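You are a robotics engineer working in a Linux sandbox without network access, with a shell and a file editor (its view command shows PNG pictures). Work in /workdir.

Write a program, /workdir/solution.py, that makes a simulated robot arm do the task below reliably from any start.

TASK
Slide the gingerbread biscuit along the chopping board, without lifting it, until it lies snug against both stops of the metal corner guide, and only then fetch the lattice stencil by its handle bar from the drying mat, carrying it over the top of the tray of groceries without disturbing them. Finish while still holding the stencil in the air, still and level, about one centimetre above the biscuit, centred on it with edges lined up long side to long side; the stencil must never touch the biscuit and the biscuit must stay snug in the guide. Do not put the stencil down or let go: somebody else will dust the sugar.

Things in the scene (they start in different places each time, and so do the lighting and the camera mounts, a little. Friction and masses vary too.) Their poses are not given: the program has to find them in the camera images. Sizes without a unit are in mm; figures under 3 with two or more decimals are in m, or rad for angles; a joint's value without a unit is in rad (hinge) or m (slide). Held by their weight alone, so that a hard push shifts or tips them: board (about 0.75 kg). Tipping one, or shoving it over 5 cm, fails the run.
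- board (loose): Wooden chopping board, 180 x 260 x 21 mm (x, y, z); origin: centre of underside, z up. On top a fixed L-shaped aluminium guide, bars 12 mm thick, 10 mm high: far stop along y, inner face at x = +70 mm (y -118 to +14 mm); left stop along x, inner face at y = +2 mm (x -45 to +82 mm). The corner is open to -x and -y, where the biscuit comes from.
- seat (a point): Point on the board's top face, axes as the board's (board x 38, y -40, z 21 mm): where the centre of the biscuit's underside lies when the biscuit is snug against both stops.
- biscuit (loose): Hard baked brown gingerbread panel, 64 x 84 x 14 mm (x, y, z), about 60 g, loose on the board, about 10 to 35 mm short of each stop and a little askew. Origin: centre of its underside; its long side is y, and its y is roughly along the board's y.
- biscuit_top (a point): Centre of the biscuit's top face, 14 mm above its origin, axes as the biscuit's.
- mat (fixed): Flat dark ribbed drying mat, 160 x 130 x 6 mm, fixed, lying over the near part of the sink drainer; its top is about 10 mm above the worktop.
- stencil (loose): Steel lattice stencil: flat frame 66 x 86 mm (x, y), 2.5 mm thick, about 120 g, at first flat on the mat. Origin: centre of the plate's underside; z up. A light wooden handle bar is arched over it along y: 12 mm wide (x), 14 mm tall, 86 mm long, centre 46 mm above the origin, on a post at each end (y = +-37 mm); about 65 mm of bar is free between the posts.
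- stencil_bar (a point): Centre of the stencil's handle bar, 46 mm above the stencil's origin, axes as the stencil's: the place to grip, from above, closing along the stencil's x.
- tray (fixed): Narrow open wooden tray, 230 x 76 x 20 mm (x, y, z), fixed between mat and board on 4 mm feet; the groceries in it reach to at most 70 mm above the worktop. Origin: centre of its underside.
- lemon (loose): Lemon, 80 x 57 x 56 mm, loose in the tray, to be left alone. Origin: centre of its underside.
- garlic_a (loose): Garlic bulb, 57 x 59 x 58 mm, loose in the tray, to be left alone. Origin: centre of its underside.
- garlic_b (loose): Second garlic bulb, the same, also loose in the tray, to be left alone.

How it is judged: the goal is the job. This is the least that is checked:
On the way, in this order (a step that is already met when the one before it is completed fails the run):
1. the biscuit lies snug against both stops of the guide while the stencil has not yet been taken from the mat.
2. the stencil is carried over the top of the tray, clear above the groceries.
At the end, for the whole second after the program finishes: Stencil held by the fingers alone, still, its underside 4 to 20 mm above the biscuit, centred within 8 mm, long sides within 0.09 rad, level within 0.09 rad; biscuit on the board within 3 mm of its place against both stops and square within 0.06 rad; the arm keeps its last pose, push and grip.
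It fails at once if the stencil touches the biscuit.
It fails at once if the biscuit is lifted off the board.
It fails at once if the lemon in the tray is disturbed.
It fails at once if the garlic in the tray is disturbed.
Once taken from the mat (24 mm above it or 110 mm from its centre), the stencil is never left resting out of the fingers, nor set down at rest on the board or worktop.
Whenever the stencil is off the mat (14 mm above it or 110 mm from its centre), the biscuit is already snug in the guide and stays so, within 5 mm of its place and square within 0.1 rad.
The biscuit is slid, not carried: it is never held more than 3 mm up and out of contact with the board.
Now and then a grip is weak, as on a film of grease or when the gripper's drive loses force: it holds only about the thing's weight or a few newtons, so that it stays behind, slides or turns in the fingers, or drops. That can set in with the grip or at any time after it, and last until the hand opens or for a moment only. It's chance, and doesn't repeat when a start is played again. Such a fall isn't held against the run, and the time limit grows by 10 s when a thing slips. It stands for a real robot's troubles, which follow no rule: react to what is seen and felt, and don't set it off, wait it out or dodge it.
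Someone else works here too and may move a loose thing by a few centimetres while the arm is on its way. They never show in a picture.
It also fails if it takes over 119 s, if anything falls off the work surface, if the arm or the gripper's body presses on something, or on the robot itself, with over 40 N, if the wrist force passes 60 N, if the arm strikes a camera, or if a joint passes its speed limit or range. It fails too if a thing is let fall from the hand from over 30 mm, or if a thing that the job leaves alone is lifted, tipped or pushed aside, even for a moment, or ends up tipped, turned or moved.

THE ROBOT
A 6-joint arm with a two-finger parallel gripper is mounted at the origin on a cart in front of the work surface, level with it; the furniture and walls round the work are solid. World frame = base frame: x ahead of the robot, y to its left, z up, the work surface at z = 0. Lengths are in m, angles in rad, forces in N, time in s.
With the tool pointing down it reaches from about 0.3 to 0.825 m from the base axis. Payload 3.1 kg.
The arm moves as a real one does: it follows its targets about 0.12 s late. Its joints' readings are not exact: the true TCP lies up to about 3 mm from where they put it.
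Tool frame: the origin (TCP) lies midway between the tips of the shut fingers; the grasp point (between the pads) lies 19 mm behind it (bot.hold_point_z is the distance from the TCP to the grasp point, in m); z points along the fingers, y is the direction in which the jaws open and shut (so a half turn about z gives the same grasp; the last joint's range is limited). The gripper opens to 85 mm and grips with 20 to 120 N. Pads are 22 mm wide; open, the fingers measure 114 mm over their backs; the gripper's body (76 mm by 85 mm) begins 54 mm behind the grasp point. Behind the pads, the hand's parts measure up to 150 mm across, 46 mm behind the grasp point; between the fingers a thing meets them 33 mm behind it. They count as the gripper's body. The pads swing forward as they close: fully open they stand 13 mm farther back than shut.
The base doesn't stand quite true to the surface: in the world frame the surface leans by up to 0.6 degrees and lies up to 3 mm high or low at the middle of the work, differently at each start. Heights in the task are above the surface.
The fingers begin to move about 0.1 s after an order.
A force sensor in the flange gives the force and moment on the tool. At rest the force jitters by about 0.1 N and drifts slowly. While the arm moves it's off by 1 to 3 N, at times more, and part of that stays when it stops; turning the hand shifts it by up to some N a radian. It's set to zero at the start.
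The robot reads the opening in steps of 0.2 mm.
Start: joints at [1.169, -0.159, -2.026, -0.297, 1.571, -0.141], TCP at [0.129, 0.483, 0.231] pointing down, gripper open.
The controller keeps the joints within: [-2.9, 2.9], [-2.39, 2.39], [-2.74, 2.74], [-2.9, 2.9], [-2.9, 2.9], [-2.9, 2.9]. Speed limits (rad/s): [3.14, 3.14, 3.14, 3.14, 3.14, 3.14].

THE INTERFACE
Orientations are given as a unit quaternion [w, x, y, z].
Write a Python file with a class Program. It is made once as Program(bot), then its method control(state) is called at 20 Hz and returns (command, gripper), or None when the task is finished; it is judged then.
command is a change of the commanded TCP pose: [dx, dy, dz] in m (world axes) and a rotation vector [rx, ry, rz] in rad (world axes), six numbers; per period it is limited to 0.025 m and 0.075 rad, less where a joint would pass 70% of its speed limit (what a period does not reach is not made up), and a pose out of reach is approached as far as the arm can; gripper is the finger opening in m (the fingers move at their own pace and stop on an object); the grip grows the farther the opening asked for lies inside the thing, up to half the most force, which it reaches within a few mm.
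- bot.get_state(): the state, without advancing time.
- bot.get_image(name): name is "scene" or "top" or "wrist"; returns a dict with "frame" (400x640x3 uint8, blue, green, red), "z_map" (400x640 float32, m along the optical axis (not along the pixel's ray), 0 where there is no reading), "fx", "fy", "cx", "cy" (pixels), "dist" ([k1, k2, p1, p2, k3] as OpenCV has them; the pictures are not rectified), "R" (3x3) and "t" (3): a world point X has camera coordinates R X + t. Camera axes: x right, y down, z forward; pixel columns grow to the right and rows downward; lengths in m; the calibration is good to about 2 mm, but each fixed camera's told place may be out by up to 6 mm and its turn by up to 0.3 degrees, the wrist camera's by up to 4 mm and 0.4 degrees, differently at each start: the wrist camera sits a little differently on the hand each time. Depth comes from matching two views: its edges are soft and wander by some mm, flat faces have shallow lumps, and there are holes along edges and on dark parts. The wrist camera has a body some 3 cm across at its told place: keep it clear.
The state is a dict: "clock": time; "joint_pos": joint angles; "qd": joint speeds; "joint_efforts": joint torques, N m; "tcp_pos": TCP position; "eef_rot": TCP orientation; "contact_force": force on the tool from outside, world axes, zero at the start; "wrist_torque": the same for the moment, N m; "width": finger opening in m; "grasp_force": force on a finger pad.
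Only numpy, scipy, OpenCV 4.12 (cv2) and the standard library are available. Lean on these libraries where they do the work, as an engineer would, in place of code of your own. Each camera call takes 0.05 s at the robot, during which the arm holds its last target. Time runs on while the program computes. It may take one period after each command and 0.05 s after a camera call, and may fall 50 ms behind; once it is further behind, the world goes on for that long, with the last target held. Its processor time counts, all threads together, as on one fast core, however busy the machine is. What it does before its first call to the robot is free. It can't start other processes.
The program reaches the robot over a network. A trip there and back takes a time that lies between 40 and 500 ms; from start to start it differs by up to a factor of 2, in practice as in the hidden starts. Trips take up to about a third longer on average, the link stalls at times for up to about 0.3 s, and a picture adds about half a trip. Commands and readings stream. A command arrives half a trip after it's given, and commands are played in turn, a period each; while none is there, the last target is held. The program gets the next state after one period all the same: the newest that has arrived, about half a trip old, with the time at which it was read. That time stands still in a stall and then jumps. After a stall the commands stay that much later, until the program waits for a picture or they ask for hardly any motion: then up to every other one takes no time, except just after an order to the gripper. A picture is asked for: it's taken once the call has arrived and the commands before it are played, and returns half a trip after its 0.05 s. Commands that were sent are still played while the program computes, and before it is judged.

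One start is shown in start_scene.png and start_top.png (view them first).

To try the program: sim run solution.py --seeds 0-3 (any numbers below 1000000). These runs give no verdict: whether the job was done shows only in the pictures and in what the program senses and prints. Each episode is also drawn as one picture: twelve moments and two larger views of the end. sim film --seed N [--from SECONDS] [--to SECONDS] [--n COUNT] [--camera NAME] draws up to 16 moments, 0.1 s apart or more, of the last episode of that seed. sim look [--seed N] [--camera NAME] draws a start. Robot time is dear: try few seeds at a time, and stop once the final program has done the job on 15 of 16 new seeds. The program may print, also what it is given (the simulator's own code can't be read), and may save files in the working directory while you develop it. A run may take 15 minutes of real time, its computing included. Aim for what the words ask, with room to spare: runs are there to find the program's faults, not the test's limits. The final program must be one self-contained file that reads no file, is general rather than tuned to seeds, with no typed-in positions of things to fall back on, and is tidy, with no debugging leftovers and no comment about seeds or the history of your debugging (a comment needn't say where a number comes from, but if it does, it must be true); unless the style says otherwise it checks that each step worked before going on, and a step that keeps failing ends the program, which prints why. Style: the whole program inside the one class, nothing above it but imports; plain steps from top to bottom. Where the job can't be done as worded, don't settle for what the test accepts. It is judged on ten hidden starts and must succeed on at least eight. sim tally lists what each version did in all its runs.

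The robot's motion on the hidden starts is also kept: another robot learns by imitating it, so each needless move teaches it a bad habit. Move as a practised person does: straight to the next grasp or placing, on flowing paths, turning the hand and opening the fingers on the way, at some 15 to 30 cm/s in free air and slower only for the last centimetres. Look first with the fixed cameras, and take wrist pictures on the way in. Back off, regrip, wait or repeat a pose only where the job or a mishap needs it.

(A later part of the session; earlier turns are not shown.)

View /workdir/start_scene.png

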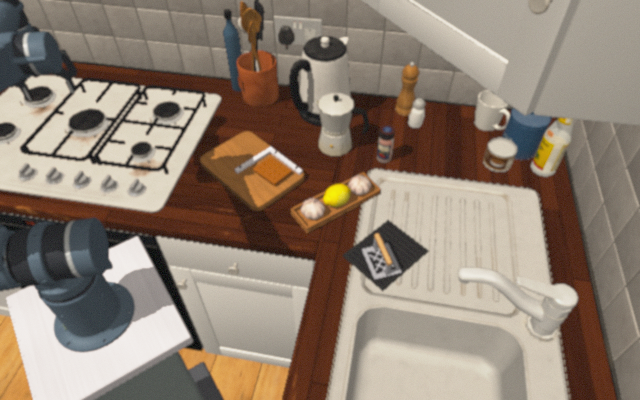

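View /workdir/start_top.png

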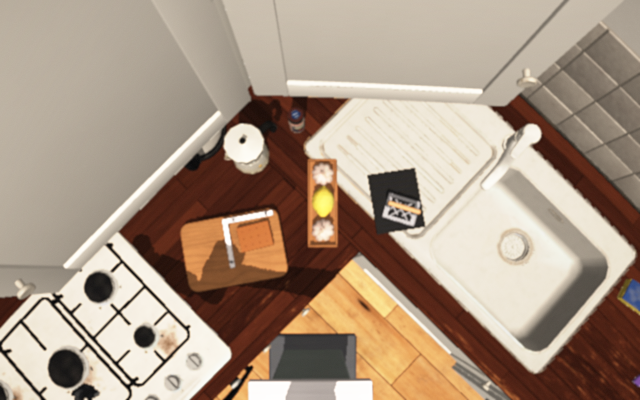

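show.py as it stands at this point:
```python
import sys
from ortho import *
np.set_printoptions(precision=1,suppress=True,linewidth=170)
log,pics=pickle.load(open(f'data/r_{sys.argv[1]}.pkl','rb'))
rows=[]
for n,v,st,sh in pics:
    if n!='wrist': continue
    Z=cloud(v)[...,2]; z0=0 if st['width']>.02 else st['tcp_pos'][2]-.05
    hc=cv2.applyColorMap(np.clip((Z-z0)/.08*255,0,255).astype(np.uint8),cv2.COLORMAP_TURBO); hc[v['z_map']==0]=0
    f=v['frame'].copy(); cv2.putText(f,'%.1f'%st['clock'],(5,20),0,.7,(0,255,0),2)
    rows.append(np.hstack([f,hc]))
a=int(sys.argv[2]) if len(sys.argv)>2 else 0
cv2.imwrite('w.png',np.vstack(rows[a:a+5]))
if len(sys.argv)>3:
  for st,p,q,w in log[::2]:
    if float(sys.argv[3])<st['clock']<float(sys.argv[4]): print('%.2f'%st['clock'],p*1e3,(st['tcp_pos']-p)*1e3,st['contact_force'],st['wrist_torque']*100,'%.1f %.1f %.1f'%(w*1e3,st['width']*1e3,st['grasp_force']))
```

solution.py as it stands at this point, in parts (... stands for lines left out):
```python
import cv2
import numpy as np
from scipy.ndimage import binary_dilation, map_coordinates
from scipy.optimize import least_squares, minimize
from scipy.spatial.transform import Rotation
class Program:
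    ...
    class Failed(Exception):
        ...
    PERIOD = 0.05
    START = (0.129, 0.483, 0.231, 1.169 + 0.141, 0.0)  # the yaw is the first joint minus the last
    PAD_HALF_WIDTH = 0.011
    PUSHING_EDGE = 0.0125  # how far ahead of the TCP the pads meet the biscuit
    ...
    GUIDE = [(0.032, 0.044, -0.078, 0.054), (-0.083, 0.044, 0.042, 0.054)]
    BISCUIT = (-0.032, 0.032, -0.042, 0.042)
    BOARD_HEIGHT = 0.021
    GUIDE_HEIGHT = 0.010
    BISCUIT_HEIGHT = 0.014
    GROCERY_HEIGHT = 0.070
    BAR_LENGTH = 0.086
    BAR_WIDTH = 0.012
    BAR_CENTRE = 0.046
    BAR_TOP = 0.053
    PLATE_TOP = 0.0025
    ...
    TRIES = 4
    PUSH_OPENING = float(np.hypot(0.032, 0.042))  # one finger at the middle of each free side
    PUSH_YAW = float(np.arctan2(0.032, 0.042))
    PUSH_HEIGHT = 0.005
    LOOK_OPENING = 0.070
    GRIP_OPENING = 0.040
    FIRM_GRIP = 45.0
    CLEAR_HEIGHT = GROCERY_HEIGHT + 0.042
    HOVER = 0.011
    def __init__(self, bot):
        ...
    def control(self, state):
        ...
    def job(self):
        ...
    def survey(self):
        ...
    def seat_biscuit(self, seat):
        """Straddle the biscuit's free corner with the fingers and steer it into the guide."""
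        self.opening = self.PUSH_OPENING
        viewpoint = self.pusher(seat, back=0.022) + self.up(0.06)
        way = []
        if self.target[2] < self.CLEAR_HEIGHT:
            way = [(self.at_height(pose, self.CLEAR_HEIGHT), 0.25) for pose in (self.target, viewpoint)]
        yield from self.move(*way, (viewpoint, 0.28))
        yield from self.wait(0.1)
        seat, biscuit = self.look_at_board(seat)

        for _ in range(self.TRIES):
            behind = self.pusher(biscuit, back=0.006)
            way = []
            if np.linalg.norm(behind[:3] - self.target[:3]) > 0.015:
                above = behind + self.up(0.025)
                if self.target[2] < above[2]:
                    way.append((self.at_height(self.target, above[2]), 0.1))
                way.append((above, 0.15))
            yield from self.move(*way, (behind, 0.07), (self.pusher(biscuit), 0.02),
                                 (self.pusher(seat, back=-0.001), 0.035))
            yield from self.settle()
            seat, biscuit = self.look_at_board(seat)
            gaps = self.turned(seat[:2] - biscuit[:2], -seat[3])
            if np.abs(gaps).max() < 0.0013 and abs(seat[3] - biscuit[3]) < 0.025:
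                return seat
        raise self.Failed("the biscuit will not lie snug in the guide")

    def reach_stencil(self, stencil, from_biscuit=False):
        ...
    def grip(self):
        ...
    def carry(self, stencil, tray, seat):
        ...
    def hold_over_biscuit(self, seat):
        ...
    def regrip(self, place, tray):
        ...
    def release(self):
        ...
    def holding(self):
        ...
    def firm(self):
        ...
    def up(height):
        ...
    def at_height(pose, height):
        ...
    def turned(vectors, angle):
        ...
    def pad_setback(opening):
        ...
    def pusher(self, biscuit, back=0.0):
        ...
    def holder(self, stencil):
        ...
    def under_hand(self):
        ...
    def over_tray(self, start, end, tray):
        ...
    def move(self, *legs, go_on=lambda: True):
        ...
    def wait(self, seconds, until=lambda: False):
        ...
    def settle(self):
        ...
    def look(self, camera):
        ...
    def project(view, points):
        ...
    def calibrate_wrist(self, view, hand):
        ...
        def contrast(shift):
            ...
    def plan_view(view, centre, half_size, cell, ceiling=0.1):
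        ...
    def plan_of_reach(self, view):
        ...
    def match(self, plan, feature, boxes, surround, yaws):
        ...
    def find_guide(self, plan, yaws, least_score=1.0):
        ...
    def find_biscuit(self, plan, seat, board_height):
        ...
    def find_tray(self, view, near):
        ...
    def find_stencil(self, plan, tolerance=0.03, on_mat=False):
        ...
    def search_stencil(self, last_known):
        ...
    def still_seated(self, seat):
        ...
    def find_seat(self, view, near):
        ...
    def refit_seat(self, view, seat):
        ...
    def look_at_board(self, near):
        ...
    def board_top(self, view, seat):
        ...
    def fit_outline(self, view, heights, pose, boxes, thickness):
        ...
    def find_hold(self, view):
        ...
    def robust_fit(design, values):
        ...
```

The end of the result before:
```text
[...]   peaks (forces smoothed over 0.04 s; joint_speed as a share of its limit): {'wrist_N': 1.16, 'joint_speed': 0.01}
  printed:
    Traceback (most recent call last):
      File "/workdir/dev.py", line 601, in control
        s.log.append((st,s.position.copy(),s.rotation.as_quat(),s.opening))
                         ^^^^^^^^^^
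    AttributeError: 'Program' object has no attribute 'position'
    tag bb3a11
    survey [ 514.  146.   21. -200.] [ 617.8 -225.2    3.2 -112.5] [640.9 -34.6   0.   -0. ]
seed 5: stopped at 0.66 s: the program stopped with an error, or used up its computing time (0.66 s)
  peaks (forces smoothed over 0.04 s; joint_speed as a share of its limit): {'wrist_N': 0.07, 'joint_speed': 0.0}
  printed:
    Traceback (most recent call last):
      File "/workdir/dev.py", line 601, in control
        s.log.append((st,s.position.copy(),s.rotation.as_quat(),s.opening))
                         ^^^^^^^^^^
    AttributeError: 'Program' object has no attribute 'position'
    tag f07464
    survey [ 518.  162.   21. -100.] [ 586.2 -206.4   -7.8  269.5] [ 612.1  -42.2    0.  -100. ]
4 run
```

```bash
cd /workdir; sed -i 's/s.position.copy(),s.rotation.as_quat()/s.target[:3].copy(),s.target[3:].copy()/' wrap.txt; cat solution.py wrap.txt > dev.py; sim run dev.py --seeds 2-5
```

```text
seed 2: ran (18.15 s, 0.38 s of it while the program computed)
  peaks (forces smoothed over 0.04 s; joint_speed as a share of its limit): {'wrist_N': 2.99, 'joint_speed': 0.4}
  printed:
    tag 2cfa45
    survey [ 494.  134.   21. -200.] [ 599.  -227.1    5.9   25.1] [651.5 -41.6   0.   -0. ]
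    3.2 seat [ 492.3  133.1   20.6 -167.2    0. ] gap [19.2 18.1] -108 mrad hand-contact [ 0.2 -5.3] shift [-6.7  0.2 -1.8] F [-1.8 -1.4  0.1]
    6.2 seat [ 493.5  134.1   20.2 -159.1    0. ] gap [-0.  -0.3] 3 mrad hand-contact [-0.6 -0.1] shift [-6.7  0.2 -1.8] F [-3.7 -2.1  1.2]
    9.3 stencil [ 598.2 -230.3    8.2   -9.7] mount+shift [  80.8    9.9 -143.2]
    14.6 hold [ 0.3 29.  -4.7] grip 58
       seat [ 493.5  135.3   20.4 -160.2] stencil-biscuit [ -6.2 -40.   64.5] [1.1 4.7]
    16.6 hold [ 0.5 29.1 -3.3] grip 59
       seat [ 492.9  135.7   20.2 -158.4] stencil-biscuit [ 0.7  0.  11.7] [-1.8 -1.3]
    Done: the stencil is held above the seated biscuit.
seed 3: ran (20.09 s, 0.37 s of it while the program computed)
  peaks (forces smoothed over 0.04 s; joint_speed as a share of its limit): {'wrist_N': 5.34, 'joint_speed': 0.39}
  printed:
    tag 0dcd49
    survey [486. 134.  21. 100.] [ 615.2 -258.5    8.9  457.3] [615.6 -47.3   0.   -0. ]
    3.5 seat [492.1 137.8  17.2  33.9   0. ] gap [26.4 23.6] -83 mrad hand-contact [ 3.8 -7.2] shift [-3.6 -0.9 -3.5] F [ 0.4 -1.1 -0.6]
    7.1 seat [493.6 138.6  17.1  40.4   0. ] gap [ 0.1 -0.2] 3 mrad hand-contact [-0.9  0.3] shift [-3.6 -0.9 -3.5] F [-1.1 -2.6  0.5]
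    10.6 stencil [ 617.5 -254.6    7.4  468.6] mount+shift [  80.8    9.4 -142.5]
    16.3 hold [-1.2 29.3  5.8] grip 59
       seat [492.5 139.9  17.1  38.7] stencil-biscuit [  2.7 -41.4  67.5] [ 1.7 -5.8]
    18.6 hold [-1.1 29.3  8.1] grip 59
       seat [493.1 140.3  17.   37.7] stencil-biscuit [-0.7 -0.1 11.4] [ 1.  -2.2]
    Done: the stencil is held above the seated biscuit.
seed 4: ran (22.36 s, 0.34 s of it while the program computed)
  peaks (forces smoothed over 0.04 s; joint_speed as a share of its limit): {'wrist_N': 3.24, 'joint_speed': 0.37}
  printed:
    tag 6052ba
    survey [ 514.  146.   21. -200.] [ 617.8 -225.2    3.2 -112.5] [640.9 -34.6   0.   -0. ]
    3.7 seat [ 522.9  144.5   24.5 -164.7    0. ] gap [19.  24.1] -78 mrad hand-contact [-11.5  -0.6] shift [-3.8 -0.3  1.3] F [-0.4  4.3 -0.5]
    7.4 seat [ 524.5  145.4   24.  -160.5    0. ] gap [-0.1 -1. ] 2 mrad hand-contact [-0.8 -1.4] shift [-3.8 -0.3  1.3] F [-2.1  2.4 -0.3]
    10.7 stencil [ 624.7 -230.5   14.6 -136.1] mount+shift [  80.4    9.9 -142.5]
    The grip is weak: taking a new one.
    18.3 hold [-1.9 28.8 11.1] grip 60
       seat [ 523.1  146.7   24.5 -160. ] stencil-biscuit [ -5.6 -41.1  60.3] [ -0.5 -11.1]
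    20.8 hold [-1.8 28.9 10.4] grip 60
       seat [ 523.6  147.5   24.1 -156.7] stencil-biscuit [-0.5 -0.6 11.7] [-3.3  0.6]
    Done: the stencil is held above the seated biscuit.
seed 5: ran (20.12 s, 0.38 s of it while the program computed)
  peaks (forces smoothed over 0.04 s; joint_speed as a share of its limit): {'wrist_N': 5.13, 'joint_speed': 0.38}
  printed:
    tag 123949
    survey [ 518.  162.   21. -100.] [ 586.2 -206.4   -7.8  269.5] [ 612.1  -42.2    0.  -100. ]
    3.6 seat [520.  161.4  20.7 -88.3   0. ] gap [26.8 24.5] -106 mrad hand-contact [ 4.7 -0.1] shift [-1.   0.5 -0.2] F [ 2.6 -0.1 -0.5]
    7.3 seat [521.3 162.7  20.5 -82.9   0. ] gap [ 0.2 -0.3] 4 mrad hand-contact [-0.5 -0.3] shift [-1.   0.5 -0.2] F [ 1.9 -1.9 -0.1]
    10.8 stencil [ 588.7 -206.7    7.6  233.7] mount+shift [  80.7    9.8 -143.1]
    16.2 hold [-1.6 29.  -3.7] grip 59
       seat [520.2 163.9  20.6 -79.7] stencil-biscuit [ -2.5 -41.8  64.2] [-3.2  3.7]
    18.5 hold [-1.4 29.  -3.6] grip 59
       seat [520.1 164.1  20.4 -81.4] stencil-biscuit [-0.1  0.9 11.5] [ 1.7 -0.1]
    Done: the stencil is held above the seated biscuit.
seed 2 drawn, picture: /workdir/pics/film_20_2.png
seed 3 drawn, picture: /workdir/pics/film_20_3.png
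seed 4 drawn, picture: /workdir/pics/film_20_4.png
seed 5 drawn, picture: /workdir/pics/film_20_5.png
4 run
```

```bash
cd /workdir; python3 show.py 6052ba 1 7 18.5
```

View /workdir/pics/film_20_4.png

```text
7.53 [493.5 121.3  26. ] [ 0.1 -0.   0.2] [-2.   2.3 -0.6] [-14.1  27.8   1.3] 70.0 52.8 0.6
7.63 [492.8 120.9  26. ] [0.9 0.5 0.2] [-2.1  2.1 -0.9] [-19.   27.7   1.3] 70.0 52.8 0.8
7.73 [491.3 120.1  26.3] [ 2.3  1.2 -0.1] [-1.9  1.9 -0.7] [-20.9  27.5   2. ] 70.0 52.8 0.8
7.81 [489.6 119.2  29. ] [ 4.   2.2 -2.8] [-1.8  1.9 -0.9] [-21.9  24.9   0.6] 70.0 52.8 0.9
7.91 [488.3 118.5  37.1] [  5.3   2.9 -10.9] [-1.9  2.  -0.9] [-24.5  26.2   0.8] 70.0 52.8 0.9
8.04 [487.7 118.2  51.4] [  6.    3.8 -25. ] [-0.3  4.  -0.5] [11.4  1.2 -2.6] 70.0 63.5 0.0
8.12 [487.6 118.   70. ] [  6.1   4.  -43.5] [-0.4  3.8 -0.5] [11.3  0.3 -1.9] 70.0 70.0 0.0
8.22 [488.4 116.   88.3] [  5.3   6.  -61.9] [-0.6  4.1 -0.5] [10.4  1.4 -2.5] 70.0 70.0 0.0
8.32 [491.3 108.1 102. ] [  1.3  13.7 -75.4] [-0.4  4.4 -0.9] [ 9.7  1.2 -2.7] 70.0 70.0 0.0
8.43 [497.4  92.2 109.5] [ -6.7  29.4 -79.4] [-1.8  4.  -0.6] [11.2  3.2 -3.1] 70.0 70.0 0.0
8.51 [505.8  69.9 111.8] [-17.   51.1 -77.7] [-1.9  4.2 -2.3] [ 9.4  2.  -2.2] 70.0 70.0 0.0
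8.60 [515.3  44.9 112. ] [-27.8  75.1 -68.2] [-0.9  3.  -1.9] [ 9.   0.1 -3. ] 70.0 70.0 0.0
8.72 [524.9  19.7 112. ] [-40.9  99.6 -51.9] [-1.4  5.  -1.6] [10.3  4.5 -3. ] 70.0 70.0 0.0
8.79 [534.5  -5.6 112. ] [-49.9 124.2 -38. ] [-0.3  4.4 -0.2] [ 9.9  1.5 -2.6] 70.0 70.0 0.0
8.82 [544.  -30.8 112. ] [-59.  149.  -31.9] [-0.2  4.7 -0.5] [10.4  1.7 -2.9] 70.0 70.0 0.0
8.93 [553.6 -56.  112. ] [-66.8 172.5 -16.7] [-0.8  5.8  0.2] [11.4  5.4 -3.1] 70.0 70.0 0.0
9.12 [563.2 -81.3 112. ] [-63.2 165.2  -2.7] [-1.6  1.8  1.1] [ 7.8  8.4 -1.3] 70.0 70.0 0.0
9.22 [ 572.8 -106.5  112. ] [-63.3 168.8   0.5] [-0.2  2.7  1. ] [ 7.5  1.9 -2.2] 70.0 70.0 0.0
9.28 [ 582.3 -131.8  112. ] [-66.6 177.6   0.7] [ 1.2  2.6 -1.2] [ 7.2  4.1 -3.5] 70.0 70.0 0.0
9.43 [ 591.9 -157.   112. ] [-62.1 167.4   0.8] [-0.3  3.8 -0.4] [ 5.9  2.9 -1. ] 70.0 70.0 0.0
9.53 [ 601.3 -181.7  112. ] [-60.7 164.9   0.8] [-0.5  1.6  0.9] [ 4.7  3.4 -1.6] 70.0 70.0 0.0
9.63 [ 609.4 -203.   112. ] [-58.8 161.2   0.9] [0.5 2.5 0.4] [ 3.3  1.9 -0. ] 70.0 70.0 0.0
9.68 [ 614.8 -217.3  112. ] [-60.1 165.    0.9] [-0.2  1.1  1.1] [ 2.2  1.2 -0.3] 70.0 70.0 0.0
9.78 [ 617.2 -223.7  112. ] [-52.6 146.3   0.9] [-0.3  0.5  1.4] [ 1.4  1.4 -0. ] 70.0 70.0 0.0
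9.89 [ 617.8 -225.2  112. ] [-41.6 118.5   0.9] [-2.4 -0.9  0.9] [ 1.   1.8 -0.5] 70.0 70.0 0.0
9.97 [ 617.8 -225.2  111.9] [-33.3  97.7   1. ] [-1.2 -0.8  1.1] [-0.7  0.1  0.6] 40.0 70.0 0.0
10.81 [ 618.1 -225.5  110.6] [-0.6  1.1  1.8] [ 0.3 -0.7 -0.8] [-3.  -0.7  0.9] 40.0 70.0 0.0
10.91 [ 619.2 -226.3  105.7] [-1.7  1.6  6.6] [ 0.4 -0.3 -0.4] [-2.9 -1.6 -0.2] 40.0 70.0 0.0
11.00 [ 621.2 -227.8   96.7] [-3.5  2.9 15.5] [ 0.8 -0.3 -0.7] [-3.1 -0.5 -0.9] 40.0 70.0 0.0
11.08 [ 623.1 -229.3   85.7] [-5.5  4.3 26.6] [ 0.3 -0.  -0.2] [-2.1 -1.2 -0.2] 40.0 70.0 0.0
11.18 [ 624.3 -230.2   75.4] [-6.7  5.1 36.8] [ 0.7 -0.4 -0.4] [-2.6 -0.2 -0.4] 40.0 70.0 0.0
11.29 [ 624.7 -230.5   66.7] [-7.1  5.4 44.9] [ 0.3  0.  -0.1] [-1.5 -1.4  1.6] 40.0 57.0 0.0
11.41 [ 624.7 -230.5   58.6] [-6.9  5.1 48.5] [ 0.2  0.2 -0.5] [-3.3 -0.1  1.2] 40.0 40.6 0.0
11.50 [ 624.7 -230.5   51.3] [-5.1  3.8 49.8] [ 1.9 -0.5 -0.5] [-2.4 -3.  -0.2] 40.0 40.1 0.0
11.60 [ 624.7 -230.5   45.8] [-3.2  2.3 45.2] [ 0.3 -0.4 -1. ] [-4.3 -2.8  0.1] 40.0 40.1 0.0
11.68 [ 624.7 -230.5   42.9] [-2.2  1.4 39.5] [ 0.4 -0.4 -1.3] [-4.5  1.3 -0. ] 40.0 40.1 0.0
11.79 [ 624.7 -230.5   42. ] [-0.   0.1 32.9] [ 1.  -0.7  0.2] [-4.2 -1.3 -0.1] 40.0 40.1 0.0
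11.89 [ 624.7 -230.5   41.9] [ 1.7 -0.8 26.2] [-0.5 -0.8  0.7] [-4.  -1.8  0. ] 40.0 40.1 0.0
11.97 [ 624.7 -230.5   41.9] [ 2.5 -1.2 20.5] [ 2.3 -0.7  0.4] [-3.8 -2.9  0.8] 0.0 40.1 0.0
12.71 [ 624.7 -230.5   42. ] [0.3 0.1 0.7] [ 0.7 -0.4 -0.3] [-4.1 -5.3  0.7] 0.0 11.0 59.4
12.81 [ 624.7 -230.5   43. ] [ 0.3  0.1 -0.4] [ 1.3 -0.7  0.7] [ -5.6 -11.6   0.6] 0.0 11.0 59.6
12.91 [ 624.7 -230.5   44.1] [ 0.3  0.  -1.5] [ 1.2 -0.7 -0.4] [ -2.5 -10.5  -1.2] 0.0 11.7 15.2
12.97 [ 624.7 -230.5   43.8] [ 0.2  0.1 -1.3] [ 1.4 -0.8 -0.1] [ -5.7 -13.4  -0.7] 0.0 11.7 11.2
13.05 [ 624.7 -230.5   43.2] [ 0.2  0.1 -0.6] [ 1.  -0.5  0.2] [ -4.3 -13.1  -0.2] 0.0 11.7 10.7
13.10 [ 624.7 -230.5   42.5] [0.2 0.1 0.1] [ 1.2 -0.4 -0.4] [ -3.8 -12.1  -0.6] 0.0 11.7 10.7
13.23 [ 624.7 -230.5   42. ] [0.2 0.1 0.6] [ 1.3 -0.4 -0. ] [ -5.  -11.8   0.1] 0.0 11.7 10.7
13.33 [ 624.7 -230.5   41.9] [0.2 0.1 0.7] [ 0.9 -0.4 -0.3] [ -4.2 -13.1   0.5] 0.0 11.7 10.7
13.50 [ 624.7 -230.5   41.9] [0.  0.2 0.6] [ 1.8 -0.9  0.7] [-13.4 -29.6   0.5] 27.0 11.7 10.7
13.60 [ 624.7 -230.5   41.9] [-0.1  0.3  0.4] [ 1.8 -0.8  0.7] [-10.9 -28.2   0.6] 27.0 11.7 10.6
13.66 [ 624.7 -230.5   41.9] [-0.1  0.3  0.4] [ 2.  -1.2  0.9] [-11.7 -28.3   0.9] 27.0 11.7 10.7
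13.76 [ 624.7 -230.5   41.9] [-0.1  0.3  0.4] [ 2.1 -1.   0.6] [-12.5 -28.8   1.1] 27.0 11.7 10.7
13.90 [ 624.7 -230.5   41.9] [-0.1  0.3  0.4] [ 2.1 -0.8  0.7] [-11.6 -28.6   0.3] 27.0 11.7 10.7
13.97 [ 624.7 -230.5   41.9] [-0.4  0.4  0.2] [0.4 0.1 1. ] [-4.8 -1.9 -0. ] 27.0 14.2 0.0
14.09 [ 624.7 -230.5   41.9] [-0.8  0.6 -0.4] [ 1.2 -0.4  0.2] [-4.4 -2.8  1.1] 0.0 26.9 0.0
14.18 [ 624.7 -230.5   41.9] [-1.   0.6 -0.6] [ 0.3 -0.6 -0.3] [-4.7 -1.6  0.7] 0.0 26.9 0.0
14.28 [ 624.7 -230.5   41.9] [-1.   0.5 -0.5] [ 0.5 -0.3 -0.2] [-4.1 -2.4 -0.6] 0.0 26.9 0.0
14.40 [ 624.7 -230.5   41.9] [-0.9  0.5 -0.5] [ 0.9 -0.8 -0.4] [-3.3 -1.9  0. ] 0.0 26.9 0.0
14.50 [ 624.7 -230.5   41.9] [-0.9  0.5 -0.4] [ 0.5 -0.6  0.2] [-2.8 -2.9  0.3] 0.0 26.9 0.0
14.60 [ 624.7 -230.5   41.9] [-0.7  0.4 -0.3] [ 0.4 -0.7 -0.2] [-4.1 -1.6  0.2] 0.0 21.2 0.0
14.72 [ 624.7 -230.5   41.9] [-0.3  0.5 -0.1] [ 1.1 -0.5  0.4] [-1.9  8.6 -0.4] 0.0 11.0 60.7
14.78 [ 624.7 -230.5   42.4] [-0.4  0.5 -0.5] [ 1.2 -1.   1.4] [-2.6 -3.2 -0.3] 0.0 11.0 60.8
14.88 [ 624.7 -230.5   44.2] [-0.4  0.5 -2.3] [ 0.9 -0.4  0.3] [ 0.9 -2.9 -0.1] 0.0 11.0 60.7
14.98 [ 624.7 -230.5   48.7] [-0.4  0.5 -6.8] [ 1.3 -0.5  0.4] [ 0.  -4.1 -0.8] 0.0 11.0 60.7
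15.06 [ 624.7 -230.5   57.6] [ -0.4   0.5 -15.7] [ 0.8 -0.4  0.4] [-0.9 -4.9 -0.1] 0.0 11.0 60.7
15.16 [ 624.7 -230.5   71.2] [ -0.4   0.5 -29.3] [ 0.9 -0.5  0.1] [-0.9 -5.8 -0. ] 0.0 11.0 60.7
15.27 [ 624.7 -230.5   88. ] [ -0.4   0.5 -46.1] [ 0.9 -0.4  0.4] [ 0.1 -6.6 -0.4] 0.0 11.0 60.7
15.32 [ 624.7 -230.2  105.6] [ -0.3   0.2 -63.8] [ 1.5 -0.3  0.3] [ 2.6 -8.5 -1. ] 0.0 11.0 60.7
15.40 [ 624.3 -227.5  121.4] [  0.1  -2.5 -79.5] [ 1.4 -0.6  0.2] [  4.  -11.4  -0.4] 0.0 11.0 60.7
15.58 [ 623.  -219.1  132.5] [ -0.4 -10.3 -86.4] [ 0.8 -0.5 -2.4] [-3.7 -3.5 -0.4] 0.0 11.0 60.4
15.71 [ 620.7 -203.9  137.9] [  0.9 -25.  -80.3] [ 0.1 -1.5 -2.9] [-0.7  0.6 -0.6] 0.0 11.0 60.4
15.82 [ 617.6 -183.8  139.2] [  5.1 -45.7 -63.9] [-0.5  0.1 -2.6] [-3.4 -1.8  0.2] 0.0 11.0 60.4
15.91 [ 614.3 -162.1  139.3] [  8.6 -67.5 -48.3] [ 0.3 -0.9 -2.7] [-3.7 -1.5  0.3] 0.0 11.0 60.4
15.98 [ 611.  -140.4  139.3] [ 11.9 -89.1 -35.1] [ 0.2 -1.4 -2.5] [-2.4 -2.  -0.5] 0.0 11.0 60.4
16.12 [ 607.6 -118.6  139.3] [  13.  -109.5  -15.2] [ 0.5 -2.9 -2.1] [-26.1  10.1   0.2] 0.0 11.0 60.4
16.20 [604.6 -96.9 139.3] [  17.  -123.3   -4.5] [-0.1 -1.4 -1.7] [-13.4  -7.1   0.5] 0.0 11.0 60.4
16.30 [602.4 -75.  139.3] [  18.6 -128.     2.4] [ 0.3 -2.2 -1.4] [-8.4 -2.7 -0.3] 0.0 11.0 60.4
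16.38 [601.2 -53.1 139.3] [  16.  -131.1    1.1] [-0.4 -0.3 -2.6] [-3.2 -1.3  1.1] 0.0 11.0 60.4
16.51 [600.6 -31.3 139.3] [  11.7 -125.1    0.1] [ 0.4 -0.6 -1.7] [-2.2 -2.   0.3] 0.0 11.0 60.4
16.62 [598.3 -10.1 138.9] [  10.6 -122.7    0.7] [ 2.4 -2.8 -2.8] [-3.1 -1.1 -0.4] 0.0 11.0 60.4
16.72 [592.    9.6 138. ] [  13.7 -120.6    1.7] [ 1.1 -1.  -3.3] [-4.  -0.7  0.8] 0.0 11.0 60.4
16.79 [581.5  27.8 136.5] [  22.2 -122.5    3.3] [-0.1 -0.8 -0.8] [-4.5 -1.4  0.3] 0.0 11.0 60.4
16.88 [568.3  44.9 134.6] [  33.5 -119.7    5.2] [-0.1  0.8 -1.4] [-2.9 -0.8 -0.4] 0.0 11.0 60.4
16.98 [554.4  61.9 132.6] [  46.6 -117.     7.4] [ 0.8 -1.5 -1.6] [-1.5 -1.8 -0.3] 0.0 11.0 60.4
17.08 [540.8  78.3 130.6] [  59.3 -111.6    9.2] [ 1.2 -1.  -1.8] [-4.8 -2.9 -0.1] 0.0 11.0 60.4
17.17 [529.4  92.2 128.9] [  69.1 -108.4   10.6] [ 0.4  0.  -1.2] [-4.3 -4.   0.2] 0.0 11.0 60.4
17.26 [521.9 101.3 127.9] [ 72.1 -98.9  11.1] [ 1.5 -1.3 -1.4] [-1.1 -6.  -0.6] 0.0 11.0 60.4
17.32 [518.7 105.2 127.4] [ 70.7 -91.6  10.9] [1.2 0.4 0. ] [-0.9 -4.9 -0.8] 0.0 11.0 60.4
17.42 [518.1 105.9 127.3] [ 60.6 -74.3   9.6] [ 1.2 -1.5 -1.2] [-2.8 -3.8  0.7] 0.0 11.0 60.4
17.61 [518.1 106.  127.3] [ 35.1 -41.7   6.2] [ 1.3 -1.1 -1.3] [-2.3 -1.6  0.6] 0.0 11.0 60.4
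18.38 [518.2 107.2 126.5] [-0.4 -0.1  1.2] [ 0.9 -0.6 -1.7] [-3.5 -2.2  0.2] 0.0 11.0 60.4
18.44 [518.7 111.3 123.6] [-0.9 -4.4  4. ] [ 1.  -1.1 -1.6] [-5.8 -3.3  0.9] 0.0 11.0 60.4
```

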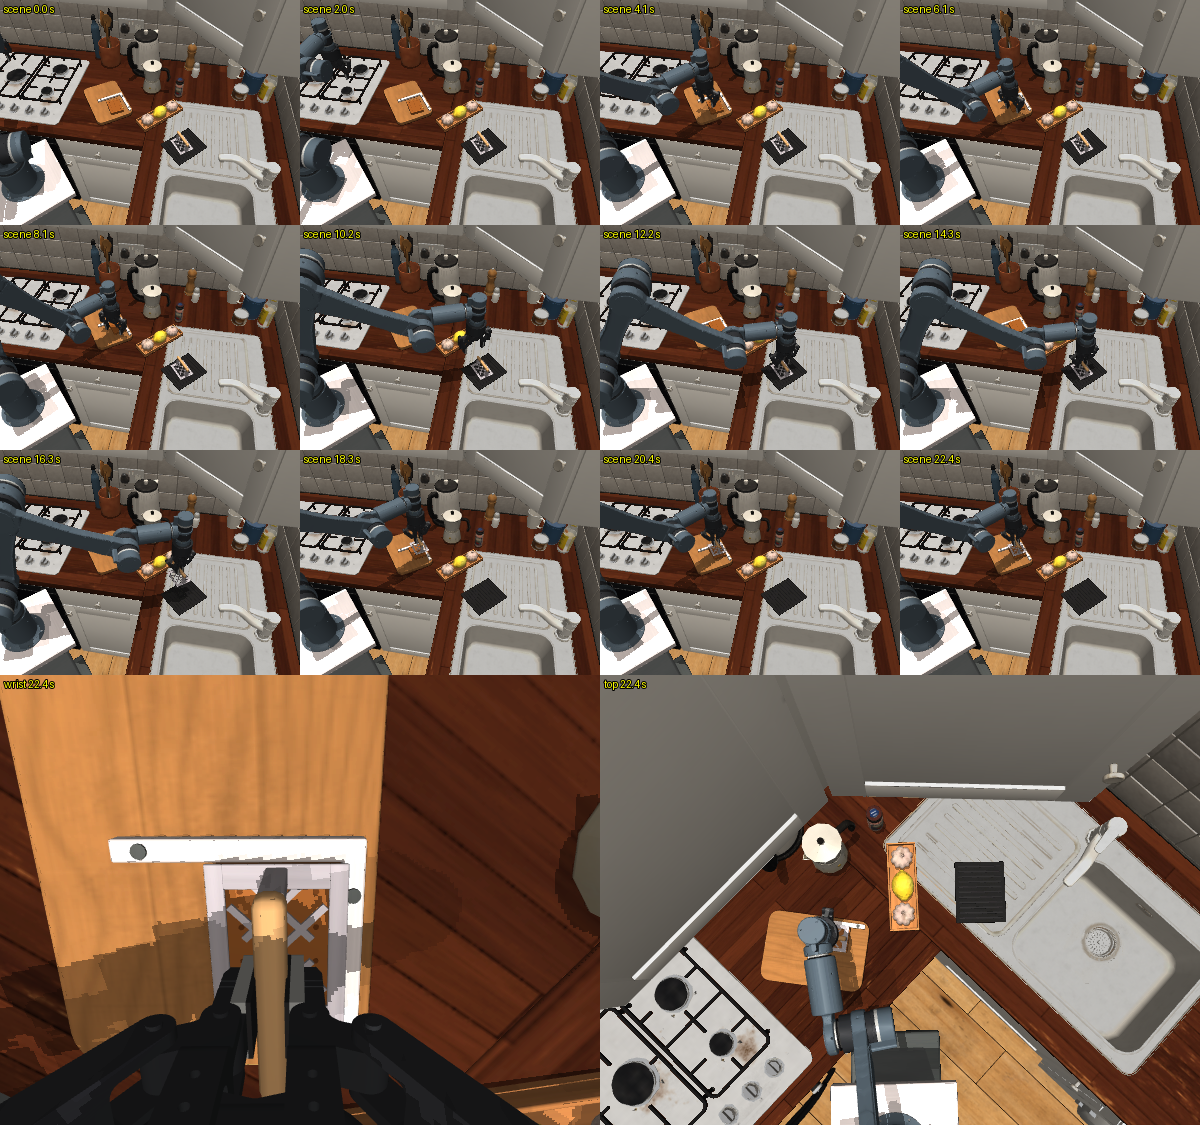

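```bash
cd /workdir; sed -i 's/yield from self.wait(0.1)$/yield from self.wait(0.2)  # the first picture calibrates the camera, so the hand has to be still/; s/back=-0.001), 0.035/back=-0.0015), 0.035/' solution.py; cat solution.py wrap.txt > dev.py; sim run dev.py --seeds 6-13 | grep -v drawn
```

```text
seed 6: ran (19.85 s, 0.4 s of it while the program computed)
  peaks (forces smoothed over 0.04 s; joint_speed as a share of its limit): {'wrist_N': 5.82, 'joint_speed': 0.38}
  printed:
    tag 9809a1
    survey [506. 138.  21.  -0.] [ 595.6 -247.9    4.   407.3] [600.8 -50.    0.   -0. ]
    3.7 seat [509.  140.   22.7 -49.3   0. ] gap [14.  20.2] -42 mrad hand-contact [-7.2 -8.6] shift [-3.5  0.7 -5.5] F [ 2.6 -2.7 -0.3]
    6.9 seat [510.5 141.   22.5 -40.2   0. ] gap [ 0.3 -0.1] 2 mrad hand-contact [-0.1  0.5] shift [-3.5  0.7 -5.5] F [ 1.8 -4.7 -0.6]
    10.4 stencil [ 595.1 -246.7   11.6  426.1] mount+shift [  81.1    9.8 -143.2]
    16.0 hold [ 0.2 28.9  1.4] grip 59
       seat [509.1 141.9  22.6 -36.2] stencil-biscuit [ -0.2 -38.7  62.9] [-4.1 -1.4]
    18.3 hold [ 0.5 28.9  1.9] grip 59
       seat [508.8 142.3  22.5 -39.3] stencil-biscuit [ 0.2 -0.  11.4] [ 3.2 -0.4]
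    Done: the stencil is held above the seated biscuit.
seed 7: ran (20.33 s, 0.38 s of it while the program computed)
  peaks (forces smoothed over 0.04 s; joint_speed as a share of its limit): {'wrist_N': 3.65, 'joint_speed': 0.36}
  printed:
    tag 9c0b5c
    survey [ 510.  166.   21. -100.] [ 616.  -243.5   -0.6  -25. ] [658.  -38.8   0.  100. ]
    3.7 seat [ 509.7  165.4   22.5 -106.1    0. ] gap [23.3 15.8] 82 mrad hand-contact [-0.8 -4.7] shift [-3.4 -1.2 -3.2] F [-0.3 -2.4 -0.1]
    7.1 seat [ 510.9  166.9   22.2 -102.3    0. ] gap [ 0.3 -0.5] 0 mrad hand-contact [ 0.4 -0.5] shift [-3.4 -1.2 -3.2] F [-0.4 -4.6  0.3]
    10.6 stencil [ 612.4 -244.1    9.9  -31.9] mount+shift [  81.4   10.1 -143.3]
    16.4 hold [-0.1 28.9 -1.1] grip 59
       seat [ 509.7  166.9   22.4 -105.3] stencil-biscuit [ -2.8 -39.8  62.5] [3.  1.1]
    18.8 hold [ 0.3 28.9  0.9] grip 59
       seat [ 510.2  167.7   22.4 -102.8] stencil-biscuit [-0.6 -0.3 11.4] [-2.5 -2. ]
    Done: the stencil is held above the seated biscuit.
seed 8: ran (19.82 s, 0.39 s of it while the program computed)
  peaks (forces smoothed over 0.04 s; joint_speed as a share of its limit): {'wrist_N': 5.03, 'joint_speed': 0.37}
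  printed:
    tag 7b4a59
    survey [ 498.  154.   21. -200.] [ 600.1 -250.6    8.3  -91.2] [629.  -43.3   0.   -0. ]
    3.6 seat [ 500.5  153.9   20.2 -182.1    0. ] gap [14.5 18.6] -90 mrad hand-contact [-8.1 -6.9] shift [-4.5 -1.8 -2.6] F [-3.5  5.4 -0.5]
    6.8 seat [ 502.2  155.    20.  -176.6    0. ] gap [ 0.3 -0.4] -1 mrad hand-contact [-0.  -0.2] shift [-4.5 -1.8 -2.6] F [-5.2  4.2  0.8]
    10.2 stencil [ 602.6 -248.2   10.3  -65. ] mount+shift [  81.    10.  -142.7]
    15.8 hold [-0.7 29.3  7.3] grip 59
       seat [ 501.8  156.3   20.  -170.2] stencil-biscuit [ -6.9 -39.7  64.4] [-6.5 -7.3]
    18.3 hold [-0.3 29.4  6.5] grip 59
       seat [ 502.   156.7   19.9 -171.9] stencil-biscuit [-0.2 -0.  11.4] [1.7 0.8]
    Done: the stencil is held above the seated biscuit.
seed 9: ran (18.47 s, 0.38 s of it while the program computed)
  peaks (forces smoothed over 0.04 s; joint_speed as a share of its limit): {'wrist_N': 4.33, 'joint_speed': 0.37}
  printed:
    tag 6dc3c8
    survey [534. 146.  21. 100.] [ 575.3 -226.7   12.5   73.1] [619.7 -40.3   0.   -0. ]
    3.6 seat [530.3 143.7  19.  113.3   0. ] gap [17.8 15.1] 99 mrad hand-contact [-4.6 -3.2] shift [-3.1  1.1 -3. ] F [-1.3 -2.4 -0.7]
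    6.6 seat [531.3 145.   18.8 116.7   0. ] gap [ 0.7 -0.3] -3 mrad hand-contact [ 0.8 -0.1] shift [-3.1  1.1 -3. ] F [-1.8 -3.5 -0.8]
    9.7 stencil [ 569.7 -230.7    9.9  117.8] mount+shift [  81.4    9.9 -143.1]
    14.9 hold [-0.2 28.9  2.4] grip 59
       seat [530.8 146.4  18.7 122.3] stencil-biscuit [  5.  -39.5  66.2] [-5.6 -2.4]
    17.0 hold [ 0.  29.   3.3] grip 59
       seat [530.3 146.3  18.5 121.2] stencil-biscuit [ 0.4  0.4 11.5] [ 1.1 -0.9]
    Done: the stencil is held above the seated biscuit.
seed 10: ran (19.61 s, 0.38 s of it while the program computed)
  peaks (forces smoothed over 0.04 s; joint_speed as a share of its limit): {'wrist_N': 3.99, 'joint_speed': 0.36}
  printed:
    tag a2351c
    survey [ 522.  134.   21. -100.] [ 611.7 -213.8    3.2  324. ] [611.9 -39.9   0.  100. ]
    3.5 seat [ 523.9  130.1   22.3 -142.2    0. ] gap [20.6 29.1] 87 mrad hand-contact [-3.6 10.1] shift [-5.8 -2.9 -0.7] F [0.8 1.8 0.3]
    7.2 seat [ 525.4  130.4   22.  -133.1    0. ] gap [ 0.3 -0.4] 3 mrad hand-contact [0.1 0. ] shift [-5.8 -2.9 -0.7] F [ 0.3  0.7 -0.4]
    10.7 stencil [ 611.  -216.1   10.2  367.9] mount+shift [  81.     9.9 -143.3]
    15.9 hold [-0.8 28.8 -2.7] grip 59
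       seat [ 524.1  131.4   22.  -131.5] stencil-biscuit [ -4.3 -40.2  63.2] [-1.5  2.7]
    18.1 hold [-0.6 28.8 -1.8] grip 59
       seat [ 524.3  131.5   21.7 -132.5] stencil-biscuit [-0.3  0.3 11.6] [ 1.  -0.8]
    Done: the stencil is held above the seated biscuit.
seed 11: ran (19.22 s, 0.4 s of it while the program computed)
  peaks (forces smoothed over 0.04 s; joint_speed as a share of its limit): {'wrist_N': 3.6, 'joint_speed': 0.38}
  printed:
    tag f2a78c
    survey [ 474.  142.   21. -200.] [ 628.9 -243.     0.   302.3] [621.4 -45.5   0.   -0. ]
    3.3 seat [ 484.3  142.6   15.9 -186.8    0. ] gap [25.8 14.9] -94 mrad hand-contact [ -3.5 -12.6] shift [-6.2  0.8 -0.7] F [-2.2  1.2 -0.7]
    6.7 seat [ 485.3  143.6   15.7 -183.2    0. ] gap [0.5 0.2] -4 mrad hand-contact [0.9 0.6] shift [-6.2  0.8 -0.7] F [-4.  -0.2  0.3]
    10.2 stencil [ 638.3 -244.4    7.7  288.5] mount+shift [  81.4   10.  -143.1]
    15.7 hold [ 0.2 29.   9.8] grip 59
       seat [ 486.5  144.3   15.5 -176.8] stencil-biscuit [ -8.7 -37.5  69.6] [-6.4 -9.8]
    17.7 hold [ 0.4 29.  11.3] grip 59
       seat [ 485.3  144.7   15.4 -184.5] stencil-biscuit [ 1.1  0.2 11.5] [ 7.7 -1.5]
    Done: the stencil is held above the seated biscuit.
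seed 12: ran (18.72 s, 0.39 s of it while the program computed)
  peaks (forces smoothed over 0.04 s; joint_speed as a share of its limit): {'wrist_N': 3.04, 'joint_speed': 0.37}
  printed:
    tag ff671a
    survey [ 490.  174.   21. -100.] [ 610.  -233.     4.3  -46.3] [620.  -29.5   0.   -0. ]
    3.3 seat [ 492.5  167.7   19.6 -127.8    0. ] gap [23.  27.4] -96 mrad hand-contact [0.9 6.9] shift [-1.8 -0.7 -4.5] F [-0.1  1.7  0.3]
    6.6 seat [ 493.9  168.6   19.4 -123.8    0. ] gap [ 0.3 -0.2] -8 mrad hand-contact [0.4 0. ] shift [-1.8 -0.7 -4.5] F [-1.6 -0.1  0.3]
    9.9 stencil [ 610.3 -236.1   12.3  -37.9] mount+shift [  81.4   10.  -143.3]
    15.3 hold [ 0.7 28.9  7.6] grip 59
       seat [ 493.4  169.6   19.4 -119.8] stencil-biscuit [ -4.9 -38.   65.5] [-4.  -7.6]
    17.2 hold [ 0.9 28.9  9.2] grip 59
       seat [ 493.   170.    19.3 -127.3] stencil-biscuit [ 0.2  0.7 11.4] [ 7.5 -1.6]
    Done: the stencil is held above the seated biscuit.
seed 13: ran (32.59 s, 0.55 s of it while the program computed)
  peaks (forces smoothed over 0.04 s; joint_speed as a share of its limit): {'wrist_N': 4.72, 'joint_speed': 0.38}
  printed:
    tag 797c7b
    survey [ 522.  166.   21. -100.] [ 613.9 -221.4   10.   -49.3] [633.  -47.7   0.   -0. ]
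    3.7 seat [522.6 164.2  20.6 -94.7   0. ] gap [27.  14.9] -119 mrad hand-contact [ 8.6 -8.9] shift [-3.4  1.8 -3.3] F [1.7 2.7 0.3]
    7.4 seat [524.1 165.8  20.6 -83.3   0. ] gap [0.6 0.6] 4 mrad hand-contact [0.1 0.8] shift [-3.4  1.8 -3.3] F [-0.2  0.8  0.2]
    10.7 stencil [ 611.  -228.3    8.9   37.3] mount+shift [  81.4   10.  -143.4]
    The biscuit has been moved: seating it again.
    16.5 seat [524.8 165.8  20.4 -83.8   0. ] gap [0.6 0.3] -4 mrad hand-contact [-22.2 -20.9] shift [-3.4  1.8 -3.3] F [2.  2.5 0.4]
    19.3 seat [527.  167.   20.6 -72.    0. ] gap [0.7 0.4] 0 mrad hand-contact [0.1 0.5] shift [-3.4  1.8 -3.3] F [1.5 1.8 0.4]
    22.9 stencil [ 610.9 -227.6    8.9   41.1] mount+shift [  81.4   10.  -143.4]
    28.6 hold [ 0.1 28.6 -2.8] grip 59
       seat [525.9 168.2  20.1 -70.3] stencil-biscuit [ -2.2 -39.8  64.9] [-1.7  2.8]
    31.0 hold [ 0.4 28.6 -1.1] grip 59
       seat [525.4 168.1  20.  -68.3] stencil-biscuit [ 0.5  0.6 11.4] [-2.  -1.7]
    Done: the stencil is held above the seated biscuit.
8 run
```

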